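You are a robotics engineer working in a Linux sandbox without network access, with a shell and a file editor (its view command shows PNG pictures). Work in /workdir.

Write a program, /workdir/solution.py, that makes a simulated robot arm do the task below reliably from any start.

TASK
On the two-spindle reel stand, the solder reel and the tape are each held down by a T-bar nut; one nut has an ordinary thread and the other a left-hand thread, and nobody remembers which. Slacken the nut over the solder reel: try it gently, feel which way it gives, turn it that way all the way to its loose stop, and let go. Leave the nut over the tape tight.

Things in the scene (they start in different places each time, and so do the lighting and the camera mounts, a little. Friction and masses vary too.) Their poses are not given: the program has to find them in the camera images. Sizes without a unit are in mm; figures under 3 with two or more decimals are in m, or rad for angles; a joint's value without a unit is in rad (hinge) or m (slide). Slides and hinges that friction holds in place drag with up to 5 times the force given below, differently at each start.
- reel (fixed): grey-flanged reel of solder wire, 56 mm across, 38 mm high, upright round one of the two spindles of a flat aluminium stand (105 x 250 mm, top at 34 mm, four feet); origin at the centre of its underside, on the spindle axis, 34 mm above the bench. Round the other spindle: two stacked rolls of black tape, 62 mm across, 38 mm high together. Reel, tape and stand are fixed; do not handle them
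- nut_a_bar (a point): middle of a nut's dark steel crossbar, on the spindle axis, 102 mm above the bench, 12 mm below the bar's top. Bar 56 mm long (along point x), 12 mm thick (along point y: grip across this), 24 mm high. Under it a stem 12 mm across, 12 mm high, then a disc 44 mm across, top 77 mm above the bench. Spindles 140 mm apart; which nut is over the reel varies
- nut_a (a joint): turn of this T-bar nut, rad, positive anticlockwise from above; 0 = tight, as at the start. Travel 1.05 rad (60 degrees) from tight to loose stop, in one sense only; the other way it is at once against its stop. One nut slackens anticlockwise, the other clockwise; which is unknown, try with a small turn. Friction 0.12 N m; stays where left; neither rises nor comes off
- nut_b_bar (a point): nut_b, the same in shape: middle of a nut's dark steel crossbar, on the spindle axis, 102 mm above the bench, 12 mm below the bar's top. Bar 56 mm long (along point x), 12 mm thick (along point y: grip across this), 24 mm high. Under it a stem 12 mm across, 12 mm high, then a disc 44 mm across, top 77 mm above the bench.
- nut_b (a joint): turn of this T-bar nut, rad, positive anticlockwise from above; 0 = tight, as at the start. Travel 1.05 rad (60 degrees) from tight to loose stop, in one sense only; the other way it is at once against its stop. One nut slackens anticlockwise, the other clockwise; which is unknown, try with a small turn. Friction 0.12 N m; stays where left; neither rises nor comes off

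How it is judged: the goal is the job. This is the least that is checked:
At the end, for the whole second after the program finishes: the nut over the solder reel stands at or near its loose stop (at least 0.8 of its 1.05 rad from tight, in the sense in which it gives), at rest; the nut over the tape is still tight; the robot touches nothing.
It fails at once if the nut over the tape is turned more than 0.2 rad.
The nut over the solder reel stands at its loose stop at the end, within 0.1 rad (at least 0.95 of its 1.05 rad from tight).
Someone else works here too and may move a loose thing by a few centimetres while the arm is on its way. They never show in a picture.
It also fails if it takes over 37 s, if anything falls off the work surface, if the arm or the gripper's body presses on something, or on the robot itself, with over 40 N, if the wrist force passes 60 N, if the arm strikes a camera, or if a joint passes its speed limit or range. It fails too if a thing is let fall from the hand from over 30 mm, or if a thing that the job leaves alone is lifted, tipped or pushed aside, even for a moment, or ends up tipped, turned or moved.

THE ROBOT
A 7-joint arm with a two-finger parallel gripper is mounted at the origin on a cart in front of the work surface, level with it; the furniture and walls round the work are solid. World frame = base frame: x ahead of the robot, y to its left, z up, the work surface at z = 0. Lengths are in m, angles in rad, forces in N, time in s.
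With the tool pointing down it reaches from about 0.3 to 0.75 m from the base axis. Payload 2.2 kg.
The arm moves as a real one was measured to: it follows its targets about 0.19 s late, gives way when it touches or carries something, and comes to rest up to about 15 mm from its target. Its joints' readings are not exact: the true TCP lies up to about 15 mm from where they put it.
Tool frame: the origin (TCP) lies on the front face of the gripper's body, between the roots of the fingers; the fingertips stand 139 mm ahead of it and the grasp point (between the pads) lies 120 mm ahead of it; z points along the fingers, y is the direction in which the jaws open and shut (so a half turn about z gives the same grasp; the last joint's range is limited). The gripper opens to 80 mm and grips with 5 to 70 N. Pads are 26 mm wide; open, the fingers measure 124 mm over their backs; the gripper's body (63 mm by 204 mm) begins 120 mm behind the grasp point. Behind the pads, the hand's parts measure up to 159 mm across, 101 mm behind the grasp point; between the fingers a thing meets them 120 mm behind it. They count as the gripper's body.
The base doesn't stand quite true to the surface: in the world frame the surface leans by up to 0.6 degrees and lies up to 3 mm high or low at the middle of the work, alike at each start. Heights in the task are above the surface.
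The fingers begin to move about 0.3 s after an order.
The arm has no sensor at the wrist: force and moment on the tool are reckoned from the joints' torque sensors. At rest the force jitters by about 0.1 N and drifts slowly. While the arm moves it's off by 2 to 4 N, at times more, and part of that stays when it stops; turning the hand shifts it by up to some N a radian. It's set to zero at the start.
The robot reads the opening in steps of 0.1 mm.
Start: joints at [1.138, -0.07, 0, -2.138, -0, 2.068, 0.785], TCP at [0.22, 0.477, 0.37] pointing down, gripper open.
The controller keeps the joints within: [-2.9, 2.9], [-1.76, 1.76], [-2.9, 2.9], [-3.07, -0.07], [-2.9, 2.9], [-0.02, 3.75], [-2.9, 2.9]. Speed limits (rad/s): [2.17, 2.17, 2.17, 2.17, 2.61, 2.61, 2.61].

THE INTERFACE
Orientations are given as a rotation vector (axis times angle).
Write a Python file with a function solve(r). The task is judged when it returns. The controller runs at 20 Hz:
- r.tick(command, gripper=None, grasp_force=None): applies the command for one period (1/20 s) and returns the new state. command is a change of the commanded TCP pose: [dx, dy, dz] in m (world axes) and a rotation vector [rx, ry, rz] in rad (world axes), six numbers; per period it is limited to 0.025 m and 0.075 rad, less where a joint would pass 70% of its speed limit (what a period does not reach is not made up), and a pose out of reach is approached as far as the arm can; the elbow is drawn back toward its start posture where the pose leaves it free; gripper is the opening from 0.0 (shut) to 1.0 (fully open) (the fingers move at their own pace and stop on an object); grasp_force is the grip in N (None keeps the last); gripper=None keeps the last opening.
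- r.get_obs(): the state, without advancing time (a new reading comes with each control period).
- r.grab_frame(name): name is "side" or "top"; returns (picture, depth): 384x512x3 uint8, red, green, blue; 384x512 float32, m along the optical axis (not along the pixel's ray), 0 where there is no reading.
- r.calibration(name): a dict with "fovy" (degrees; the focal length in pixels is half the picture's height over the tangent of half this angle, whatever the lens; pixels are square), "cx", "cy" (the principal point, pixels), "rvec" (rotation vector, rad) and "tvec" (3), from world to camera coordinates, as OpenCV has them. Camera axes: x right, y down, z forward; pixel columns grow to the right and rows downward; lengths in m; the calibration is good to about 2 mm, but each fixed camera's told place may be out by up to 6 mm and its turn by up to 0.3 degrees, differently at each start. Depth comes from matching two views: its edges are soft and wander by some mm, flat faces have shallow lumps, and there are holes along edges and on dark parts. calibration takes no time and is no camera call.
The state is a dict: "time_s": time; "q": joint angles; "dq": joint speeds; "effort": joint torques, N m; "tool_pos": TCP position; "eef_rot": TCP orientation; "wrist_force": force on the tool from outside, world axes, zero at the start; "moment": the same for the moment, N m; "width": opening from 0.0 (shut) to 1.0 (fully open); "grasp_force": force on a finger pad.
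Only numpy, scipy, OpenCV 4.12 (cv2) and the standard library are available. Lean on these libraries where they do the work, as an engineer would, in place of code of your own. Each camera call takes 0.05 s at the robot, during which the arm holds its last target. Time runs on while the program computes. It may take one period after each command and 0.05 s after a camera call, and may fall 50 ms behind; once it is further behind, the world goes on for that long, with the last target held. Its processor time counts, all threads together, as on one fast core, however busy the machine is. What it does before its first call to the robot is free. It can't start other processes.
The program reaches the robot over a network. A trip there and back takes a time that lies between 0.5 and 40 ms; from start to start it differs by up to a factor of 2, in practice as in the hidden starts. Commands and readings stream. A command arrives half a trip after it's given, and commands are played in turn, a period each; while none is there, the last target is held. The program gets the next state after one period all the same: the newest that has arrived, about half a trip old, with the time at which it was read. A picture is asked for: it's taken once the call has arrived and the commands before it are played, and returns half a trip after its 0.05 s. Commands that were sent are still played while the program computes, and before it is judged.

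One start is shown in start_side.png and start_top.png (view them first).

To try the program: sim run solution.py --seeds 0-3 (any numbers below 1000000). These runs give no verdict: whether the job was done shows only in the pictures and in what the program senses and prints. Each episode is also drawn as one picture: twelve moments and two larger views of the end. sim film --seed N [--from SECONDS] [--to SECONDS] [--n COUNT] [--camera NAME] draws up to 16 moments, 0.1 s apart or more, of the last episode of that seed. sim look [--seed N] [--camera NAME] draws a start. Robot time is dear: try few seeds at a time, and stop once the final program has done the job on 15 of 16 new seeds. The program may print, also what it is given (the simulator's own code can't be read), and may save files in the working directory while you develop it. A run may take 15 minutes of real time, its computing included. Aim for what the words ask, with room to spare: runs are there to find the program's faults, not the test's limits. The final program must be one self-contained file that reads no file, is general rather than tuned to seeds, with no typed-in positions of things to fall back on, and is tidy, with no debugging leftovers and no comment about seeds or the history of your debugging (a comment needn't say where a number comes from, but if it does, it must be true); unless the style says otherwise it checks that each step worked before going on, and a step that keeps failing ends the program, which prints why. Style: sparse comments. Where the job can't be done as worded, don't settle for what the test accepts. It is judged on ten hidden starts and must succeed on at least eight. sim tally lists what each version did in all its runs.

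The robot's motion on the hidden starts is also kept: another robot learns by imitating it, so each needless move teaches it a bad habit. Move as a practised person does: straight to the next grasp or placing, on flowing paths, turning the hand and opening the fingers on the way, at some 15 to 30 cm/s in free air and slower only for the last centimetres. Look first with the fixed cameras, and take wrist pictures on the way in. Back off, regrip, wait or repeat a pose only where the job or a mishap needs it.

View /workdir/start_side.png

View /workdir/start_top.png

```bash
cd /workdir; ls -la; sim --help; sim run --help; sim look --help; nproc
```

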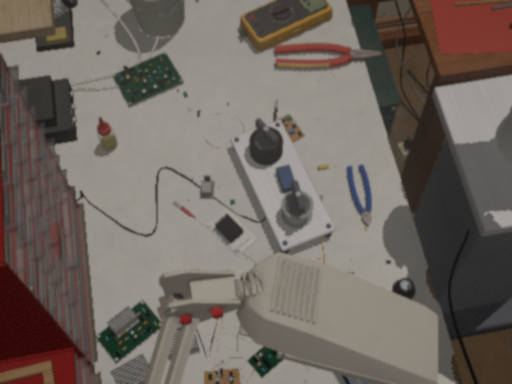

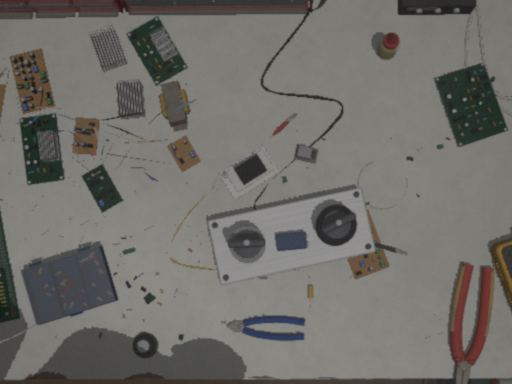

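```text
total 516
drwxr-xr-x  3 agent agent   4096 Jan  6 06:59 .
drwxr-xr-x 23 root  root    4096 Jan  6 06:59 ..
drwxr-xr-x  2 agent agent   4096 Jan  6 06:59 pics
-rw-r--r--  1 agent agent 248788 Jan  1  1970 start_side.png
-rw-r--r--  1 agent agent 262347 Jan  1  1970 start_top.png
usage: sim [-h] {run,look,film,tally} ...

positional arguments:
  {run,look,film,tally}

options:
  -h, --help            show this help message and exit
usage: sim run [-h] [--seeds SEEDS] [--film] program

positional arguments:
  program

options:
  -h, --help     show this help message and exit
  --seeds SEEDS
  --film
usage: sim look [-h] [--seed SEED] [--camera CAMERA]

options:
  -h, --help       show this help message and exit
  --seed SEED
  --camera CAMERA
4
```

```bash
cd /workdir; mkdir -p data; cat > cap.py <<'E'
import numpy as np, pickle, time, os
def solve(r):
    d={}
    for n in ("top","side"):
        d[n]=[r.grab_frame(n) for _ in range(3)]
        d[n+"_cal"]=r.calibration(n)
    d["obs"]=r.get_obs()
    k=len(os.listdir("data"))
    pickle.dump(d,open("data/c%d_%d.pkl"%(k,int(abs(d["top_cal"]["tvec"][0])*1e6)),"wb"))
    print(d["obs"],d["top_cal"],d["side_cal"])
E
sim run cap.py --seeds 0-7; ls data pics
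```

```text
seed 0: ran (1.63 s)
  peaks (forces smoothed over 0.04 s; joint_speed as a share of its limit): {'wrist_N': 0.04, 'joint_speed': 0.0}
  printed:
    {'time_s': 0.3333, 'q': array([ 1.13800265e+00, -7.06016345e-02, -2.82866468e-06, -2.13956614e+00,
            9.86680514e-07,  2.06783792e+00,  7.84996462e-01]), 'dq': array([ 0.00061158, -0.00138781,  0.00278941, -0.0004475 ,  0.00195178,
            0.00046409, -0.00218433]), 'effort': array([ 6.97002520e-02, -2.79707715e+01,  1.98019753e-03,  2.28267907e+01,
            5.68377152e-01,  2.46268258e+00,  3.83292335e-02]), 'tool_pos': array([0.2200046 , 0.4761903 , 0.36992463]), 'eef_rot': array([ 2.64609055e+00,  1.69233541e+00, -1.49143029e-03]), 'wrist_force': array([-0.0781093 , -0.07045707, -0.18041471]), 'moment': array([-0.03873692,  0.01213674,  0.00611768]), 'grasp_force': 0.0, 'width': 0.9996894409937889} {'fovy': 24.26515634429208, 'cx': 257.008652705765, 'cy': 205.80972277437132, 'rvec': array([ 2.16553233, -2.16009627,  0.1173709 ]), 'tvec': array([0.06101312, 0.55720412, 1.35513838])} {'fovy': 28.407071081691928, 'cx': 258.4861449830609, 'cy': 188.71066902081918, 'rvec': array([ 0.23873807,  3.00939318, -0.75050496]), 'tvec': array([ 0.51695363, -0.05518576,  1.46132772])}
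seed 1: ran (1.63 s)
  peaks (forces smoothed over 0.04 s; joint_speed as a share of its limit): {'wrist_N': 0.04, 'joint_speed': 0.0}
  printed:
    {'time_s': 0.3333, 'q': array([ 1.13800241e+00, -7.05959892e-02,  5.01263155e-07, -2.13957029e+00,
            1.49452828e-06,  2.06784159e+00,  7.84999248e-01]), 'dq': array([-0.00048544, -0.00021343, -0.00134906, -0.00260869, -0.00015138,
           -0.00076629, -0.00139298]), 'effort': array([ 1.40866389e-02, -2.79358669e+01, -7.15234178e-02,  2.27030129e+01,
            5.54167156e-01,  2.38627238e+00,  3.35623461e-02]), 'tool_pos': array([0.22000294, 0.4761907 , 0.36992007]), 'eef_rot': array([ 2.64608788e+00,  1.69233379e+00, -1.49970601e-03]), 'wrist_force': array([-0.00102307, -0.09492227, -0.19244943]), 'moment': array([-0.00851275, -0.00122173,  0.00475682]), 'grasp_force': 0.0, 'width': 0.9996894409937889} {'fovy': 24.26515634429208, 'cx': 257.008652705765, 'cy': 205.80972277437132, 'rvec': array([ 2.15662427, -2.1985469 ,  0.09574468]), 'tvec': array([0.05482711, 0.52196938, 1.36421902])} {'fovy': 28.407071081691928, 'cx': 258.4861449830609, 'cy': 188.71066902081918, 'rvec': array([ 0.27406614,  3.00107683, -0.74577792]), 'tvec': array([ 0.5148586 , -0.06420718,  1.49143997])}
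seed 2: ran (1.63 s)
  peaks (forces smoothed over 0.04 s; joint_speed as a share of its limit): {'wrist_N': 0.04, 'joint_speed': 0.0}
  printed:
    {'time_s': 0.3333, 'q': array([ 1.13799741e+00, -7.05986573e-02, -2.07170118e-06, -2.13956952e+00,
            1.08398995e-06,  2.06783678e+00,  7.85001918e-01]), 'dq': array([-0.0019755 ,  0.00035998,  0.00107529,  0.000413  ,  0.0014901 ,
            0.00110325, -0.00071675]), 'effort': array([ 1.16708634e-01, -2.79999635e+01,  4.54118675e-02,  2.28015137e+01,
            5.56899676e-01,  2.41490876e+00,  2.19559621e-02]), 'tool_pos': array([0.22000629, 0.47618837, 0.3699214 ]), 'eef_rot': array([ 2.64609562e+00,  1.69232003e+00, -1.50136855e-03]), 'wrist_force': array([ 0.16644037, -0.19828028, -0.22663534]), 'moment': array([ 0.02397316,  0.0080444 , -0.00934174]), 'grasp_force': 0.0, 'width': 0.9996894409937889} {'fovy': 24.26515634429208, 'cx': 257.008652705765, 'cy': 205.80972277437132, 'rvec': array([ 2.12921426, -2.19375701,  0.10699465]), 'tvec': array([0.06645773, 0.53949177, 1.38242865])} {'fovy': 28.407071081691928, 'cx': 258.4861449830609, 'cy': 188.71066902081918, 'rvec': array([ 0.26802002,  3.02112663, -0.71802016]), 'tvec': array([ 0.53780479, -0.0933177 ,  1.47747795])}
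seed 3: ran (1.63 s)
  peaks (forces smoothed over 0.04 s; joint_speed as a share of its limit): {'wrist_N': 0.04, 'joint_speed': 0.0}
  printed:
    {'time_s': 0.3333, 'q': array([ 1.13800048e+00, -7.05943633e-02,  2.24878761e-06, -2.13956259e+00,
            9.11848838e-07,  2.06784276e+00,  7.85002389e-01]), 'dq': array([ 2.56577940e-03,  9.01531229e-05,  1.18099936e-03, -5.59558402e-04,
            1.14927183e-03,  7.30821710e-04, -3.79224580e-04]), 'effort': array([-2.14073539e-02, -2.78773981e+01, -8.31618625e-02,  2.26800526e+01,
            5.61988427e-01,  2.37708762e+00,  3.91916443e-02]), 'tool_pos': array([0.22000411, 0.47619286, 0.36992289]), 'eef_rot': array([ 2.64609329e+00,  1.69233157e+00, -1.48959275e-03]), 'wrist_force': array([-0.14770734,  0.05093782,  0.14636697]), 'moment': array([-0.00207338,  0.00895276,  0.01006645]), 'grasp_force': 0.0, 'width': 0.9996894409937889} {'fovy': 24.26515634429208, 'cx': 257.008652705765, 'cy': 205.80972277437132, 'rvec': array([ 2.15550744, -2.18337028,  0.09388748]), 'tvec': array([0.05644897, 0.53625173, 1.38330469])} {'fovy': 28.407071081691928, 'cx': 258.4861449830609, 'cy': 188.71066902081918, 'rvec': array([ 0.16057048,  3.02267313, -0.71216629]), 'tvec': array([ 0.53320006, -0.05645144,  1.46717455])}
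seed 4: ran (1.63 s)
  peaks (forces smoothed over 0.04 s; joint_speed as a share of its limit): {'wrist_N': 0.04, 'joint_speed': 0.0}
  printed:
    {'time_s': 0.3333, 'q': array([ 1.13799893e+00, -7.05988794e-02,  1.18983469e-06, -2.13956854e+00,
            2.89746743e-06,  2.06783834e+00,  7.84999438e-01]), 'dq': array([ 0.00116101,  0.0003493 ,  0.00326866,  0.00080532,  0.00231897,
            0.00147043, -0.00150102]), 'effort': array([  0.10197389, -27.91993548,   0.03478728,  22.71633047,
             0.57926   ,   2.39318283,   0.03173669]), 'tool_pos': array([0.22000406, 0.47619   , 0.36992211]), 'eef_rot': array([ 2.64609244e+00,  1.69232989e+00, -1.49887530e-03]), 'wrist_force': array([ 0.11304804, -0.22893226,  0.11219572]), 'moment': array([-0.01845177, -0.00162542,  0.00931549]), 'grasp_force': 0.0, 'width': 0.9996894409937889} {'fovy': 24.26515634429208, 'cx': 257.008652705765, 'cy': 205.80972277437132, 'rvec': array([ 2.12841323, -2.19941003,  0.12532905]), 'tvec': array([0.05835759, 0.55922421, 1.34628618])} {'fovy': 28.407071081691928, 'cx': 258.4861449830609, 'cy': 188.71066902081918, 'rvec': array([ 0.14439227,  3.01132652, -0.75087407]), 'tvec': array([ 0.54090892, -0.01678996,  1.47984428])}
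seed 5: ran (1.63 s)
  peaks (forces smoothed over 0.04 s; joint_speed as a share of its limit): {'wrist_N': 0.04, 'joint_speed': 0.0}
  printed:
    {'time_s': 0.3333, 'q': array([ 1.13799602e+00, -7.05934122e-02,  2.96919519e-06, -2.13956850e+00,
           -3.68509528e-08,  2.06784170e+00,  7.85001418e-01]), 'dq': array([ 0.00014814,  0.0022557 ,  0.00098042, -0.00111632, -0.00130549,
            0.00135366, -0.0011828 ]), 'effort': array([ 2.00843503e-02, -2.79767351e+01, -3.42319704e-02,  2.28160317e+01,
            5.81500317e-01,  2.45941629e+00,  6.75472963e-02]), 'tool_pos': array([0.22000522, 0.47619033, 0.36991955]), 'eef_rot': array([ 2.64609103e+00,  1.69232580e+00, -1.49932820e-03]), 'wrist_force': array([-0.08576175, -0.26319541,  0.01416664]), 'moment': array([-0.04953424,  0.02123485,  0.03361883]), 'grasp_force': 0.0, 'width': 0.9996894409937889} {'fovy': 24.26515634429208, 'cx': 257.008652705765, 'cy': 205.80972277437132, 'rvec': array([ 2.13753387, -2.1806583 ,  0.12694111]), 'tvec': array([0.05748178, 0.5457407 , 1.37550597])} {'fovy': 28.407071081691928, 'cx': 258.4861449830609, 'cy': 188.71066902081918, 'rvec': array([ 0.33260161,  3.00344677, -0.71011311]), 'tvec': array([ 0.50735561, -0.11665273,  1.47894653])}
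seed 6: ran (1.63 s)
  peaks (forces smoothed over 0.04 s; joint_speed as a share of its limit): {'wrist_N': 0.04, 'joint_speed': 0.0}
  printed:
    {'time_s': 0.3333, 'q': array([ 1.13800488e+00, -7.05972363e-02, -2.27721650e-06, -2.13956875e+00,
            1.26864943e-06,  2.06784062e+00,  7.85003174e-01]), 'dq': array([-6.46761509e-05,  4.44307743e-04,  9.11138781e-04, -5.28868448e-04,
           -4.97486591e-04,  1.71699413e-03, -8.23596578e-04]), 'effort': array([ 7.84913791e-02, -2.79501168e+01, -5.47546329e-03,  2.27300487e+01,
            5.68353080e-01,  2.39427204e+00,  3.25905610e-02]), 'tool_pos': array([0.22000321, 0.47619082, 0.36992135]), 'eef_rot': array([ 2.64609218e+00,  1.69232887e+00, -1.49729732e-03]), 'wrist_force': array([-0.10701888, -0.10325922,  0.04985559]), 'moment': array([-0.01870085,  0.00186936,  0.01894098]), 'grasp_force': 0.0, 'width': 0.9996894409937889} {'fovy': 24.26515634429208, 'cx': 257.008652705765, 'cy': 205.80972277437132, 'rvec': array([ 2.188912  , -2.13810662,  0.10514311]), 'tvec': array([0.02755445, 0.53585739, 1.38284524])} {'fovy': 28.407071081691928, 'cx': 258.4861449830609, 'cy': 188.71066902081918, 'rvec': array([ 0.23376528,  3.02422644, -0.698673  ]), 'tvec': array([ 0.52121909, -0.08889807,  1.47815207])}
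seed 7: ran (1.64 s)
  peaks (forces smoothed over 0.04 s; joint_speed as a share of its limit): {'wrist_N': 0.04, 'joint_speed': 0.0}
  printed:
    {'time_s': 0.3417, 'q': array([ 1.13800142e+00, -7.05973160e-02,  4.03292314e-06, -2.13956404e+00,
            3.61040580e-06,  2.06784194e+00,  7.85003656e-01]), 'dq': array([-0.0012606 , -0.00046507,  0.00010555,  0.00202226,  0.0009887 ,
           -0.00276404,  0.0006373 ]), 'effort': array([ 8.98467303e-03, -2.79188802e+01, -5.80477419e-02,  2.26728933e+01,
            5.45355760e-01,  2.35526036e+00,  1.25584810e-02]), 'tool_pos': array([0.22000226, 0.47619298, 0.3699237 ]), 'eef_rot': array([ 2.64609506e+00,  1.69233300e+00, -1.49057894e-03]), 'wrist_force': array([0.05846224, 0.15278739, 0.07765191]), 'moment': array([ 0.01499495,  0.01509747, -0.00177429]), 'grasp_force': 0.0, 'width': 0.9996894409937889} {'fovy': 24.26515634429208, 'cx': 257.008652705765, 'cy': 205.80972277437132, 'rvec': array([ 2.16757664, -2.19999772,  0.12643884]), 'tvec': array([0.03304102, 0.53286865, 1.35810459])} {'fovy': 28.407071081691928, 'cx': 258.4861449830609, 'cy': 188.71066902081918, 'rvec': array([ 0.19118752,  3.01227024, -0.72810574]), 'tvec': array([ 0.52407651, -0.04472409,  1.44652965])}
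8 run
data:
c0_61013.pkl
c1_54827.pkl
c2_66457.pkl
c3_56448.pkl
c4_27554.pkl
c5_57481.pkl
c6_58357.pkl
c7_33041.pkl

pics:
```

```bash
cd /workdir; cat > v.py <<'E'
import pickle,glob,cv2,numpy as np
fs=sorted(glob.glob("data/c*.pkl"))
for n in("top","side"):
  ims=[pickle.load(open(f,"rb"))[n][0][0][...,::-1] for f in fs]
  cv2.imwrite(f"m_{n}.png",np.vstack([np.hstack(ims[i:i+3]) for i in (0,3)]+[np.hstack(ims[6:8]+[ims[0]*0])]))
d=pickle.load(open(fs[0],"rb"))
for n in("top","side"):
  c=d[n+"_cal"];R=cv2.Rodrigues(c["rvec"])[0];print(-R.T@c["tvec"])
  print(np.abs(d[n][0][1]-d[n][1][1]).mean(),np.abs(d[n][0][0].astype(int)-d[n][1][0]).mean())
E
python3 v.py; python3 -c "import matplotlib"
```

View /workdir/m_top.png

View /workdir/m_side.png

```text
[0.40313902 0.05829661 1.40878653]
0.030318191 1.2037268744574652
[0.61611503 0.64605279 1.26837822]
0.09806347 0.9069010416666666
Traceback (most recent call last):
  File "<string>", line 1, in <module>
    import matplotlib
ModuleNotFoundError: No module named 'matplotlib'
```

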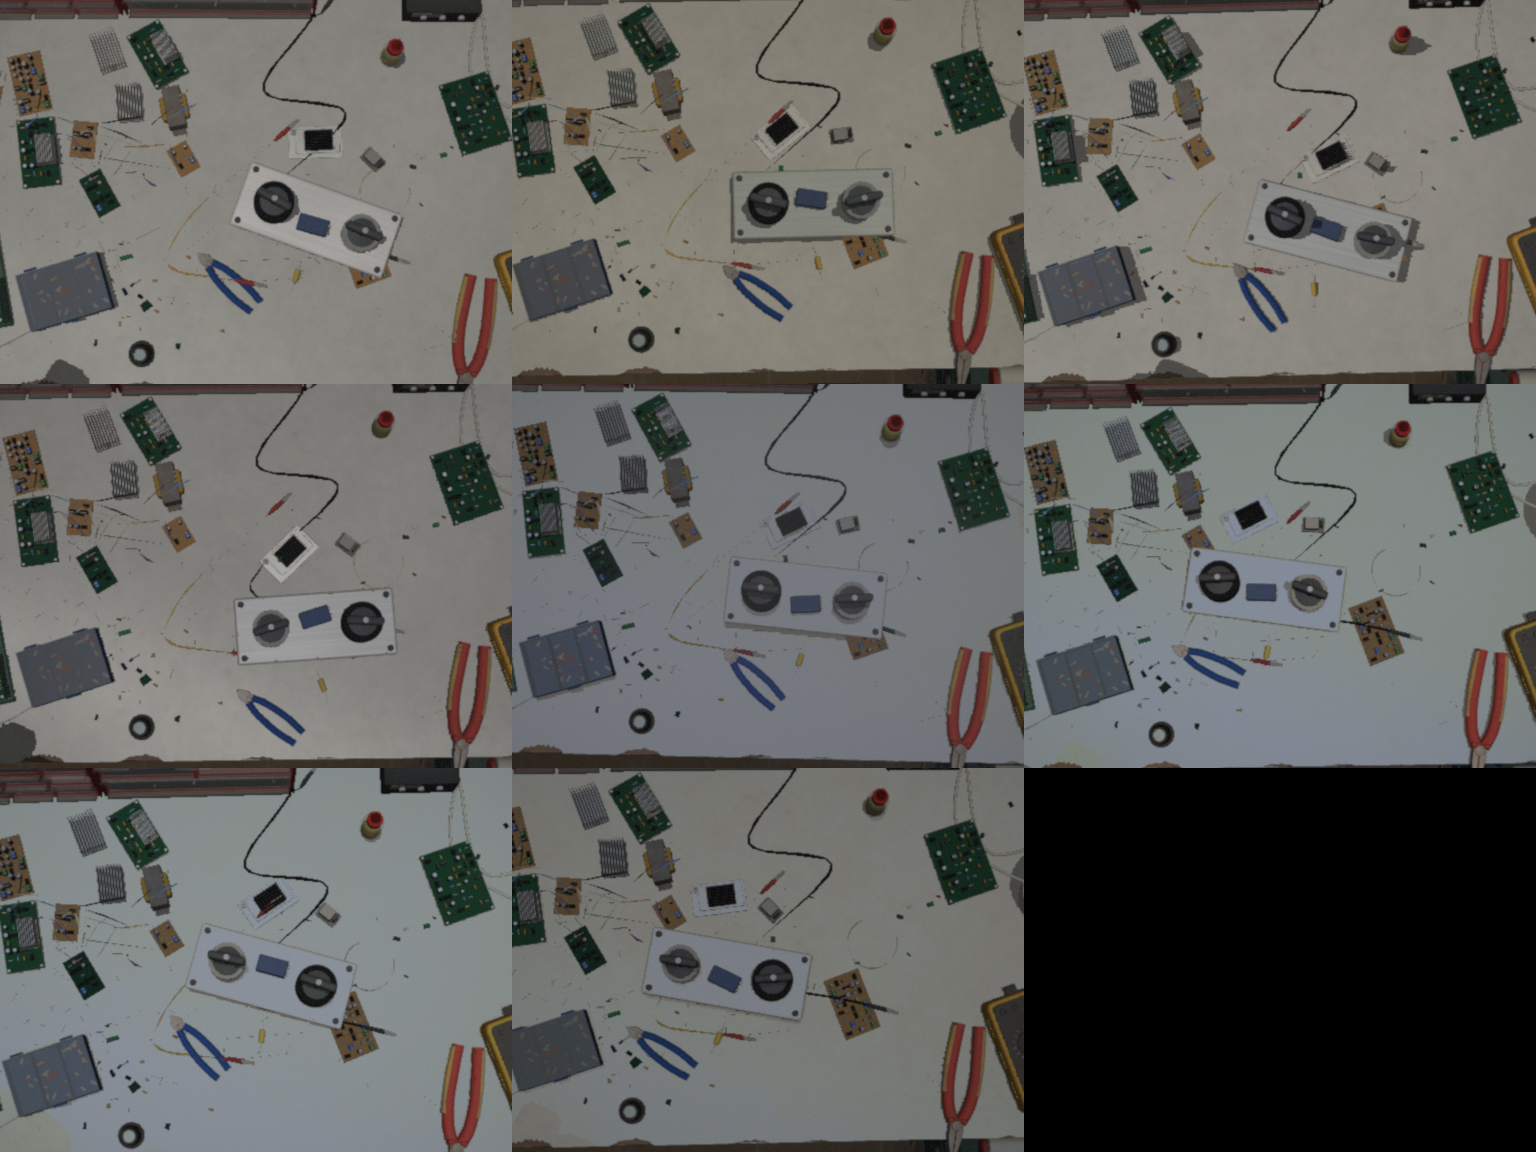

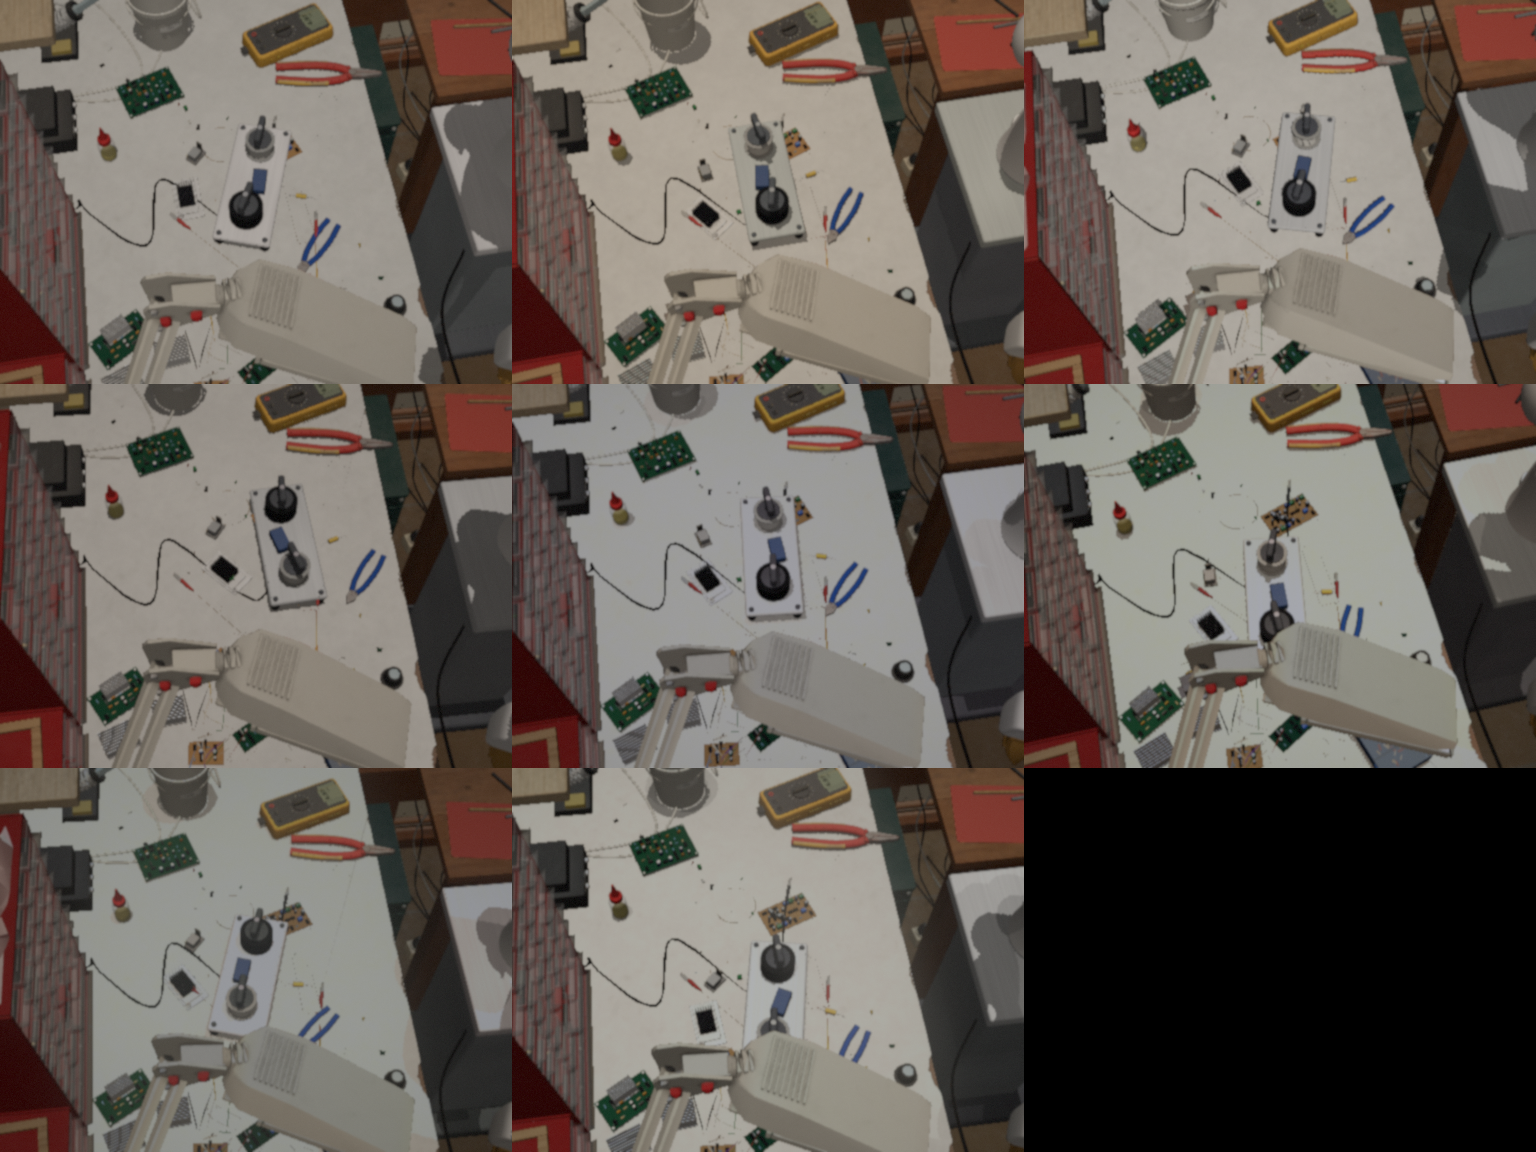

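```bash
cd /workdir; cat > v2.py <<'E'
import pickle,glob,cv2,numpy as np
fs=sorted(glob.glob("data/c*.pkl"))
def cloud(dep,c):
    f=192/np.tan(np.radians(c["fovy"])/2);R=cv2.Rodrigues(c["rvec"])[0]
    v,u=np.mgrid[:384,:512]
    P=np.dstack([(u-c["cx"])/f*dep,(v-c["cy"])/f*dep,dep])
    return (P-c["tvec"])@R
rows=[]
for f in fs:
    d=pickle.load(open(f,"rb"));im,dep=d["top"][0];P=cloud(dep,d["top_cal"])
    z=np.where(dep>0,P[...,2],-1)
    m=(z>0.06)&(z<.13);m[:100]=0;m[:,:150]=0;m[:,450:]=0
    v,u=np.nonzero(m);u=int(u.mean());v=int(v.mean())
    print(P[m].mean(0))
    h=cv2.applyColorMap(np.uint8(np.clip(z/0.125,0,1)*255),cv2.COLORMAP_TURBO);h[dep==0]=0
    s=np.s_[v-45:v+45,u-90:u+90]
    rows.append(cv2.resize(np.hstack([np.uint8(np.clip(im[s][...,::-1]*1.5,0,255)),h[s]]),None,fx=4,fy=4,interpolation=cv2.INTER_CUBIC))
cv2.imwrite("a.png",np.vstack(rows[:4]));cv2.imwrite("b.png",np.vstack(rows[4:]))
d=pickle.load(open(fs[0],"rb"));im,dep=d["side"][0];P=cloud(dep,d["side_cal"])
for uv in [(270,280),(400,340),(410,370),(330,350),(240,300),(160,290),(160,370),(330,300),(20,200),(50,260)]:print(uv,P[uv[1],uv[0]])
E
python3 v2.py
```

View /workdir/a.png

View /workdir/b.png

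```text
[ 0.5363683  -0.02881696  0.08379798]
[ 0.52585405 -0.01938735  0.08008245]
[ 0.50559461 -0.01323089  0.08151272]
[ 0.47924388 -0.04464618  0.0802392 ]
[ 0.523449   -0.01203356  0.08200559]
[0.54973847 0.08472956 0.07783649]
[0.55728875 0.01062946 0.0766128 ]
[0.53101757 0.08171228 0.08314684]
(270, 280) [0.57027013 0.3937972  0.60446877]
(400, 340) [0.45366453 0.45566028 0.55593517]
(410, 370) [0.43750022 0.47179401 0.49589775]
(330, 350) [0.52720776 0.46532833 0.59574064]
(240, 300) [0.60083563 0.410915   0.61057371]
(160, 290) [0.67258291 0.38684375 0.60314163]
(160, 370) [0.68422559 0.44817412 0.55605484]
(330, 300) [0.51591021 0.41461657 0.5830935 ]
(20, 200) [0.85340428 0.16294538 0.41113834]
(50, 260) [0.85942173 0.17113359 0.23504171]
```

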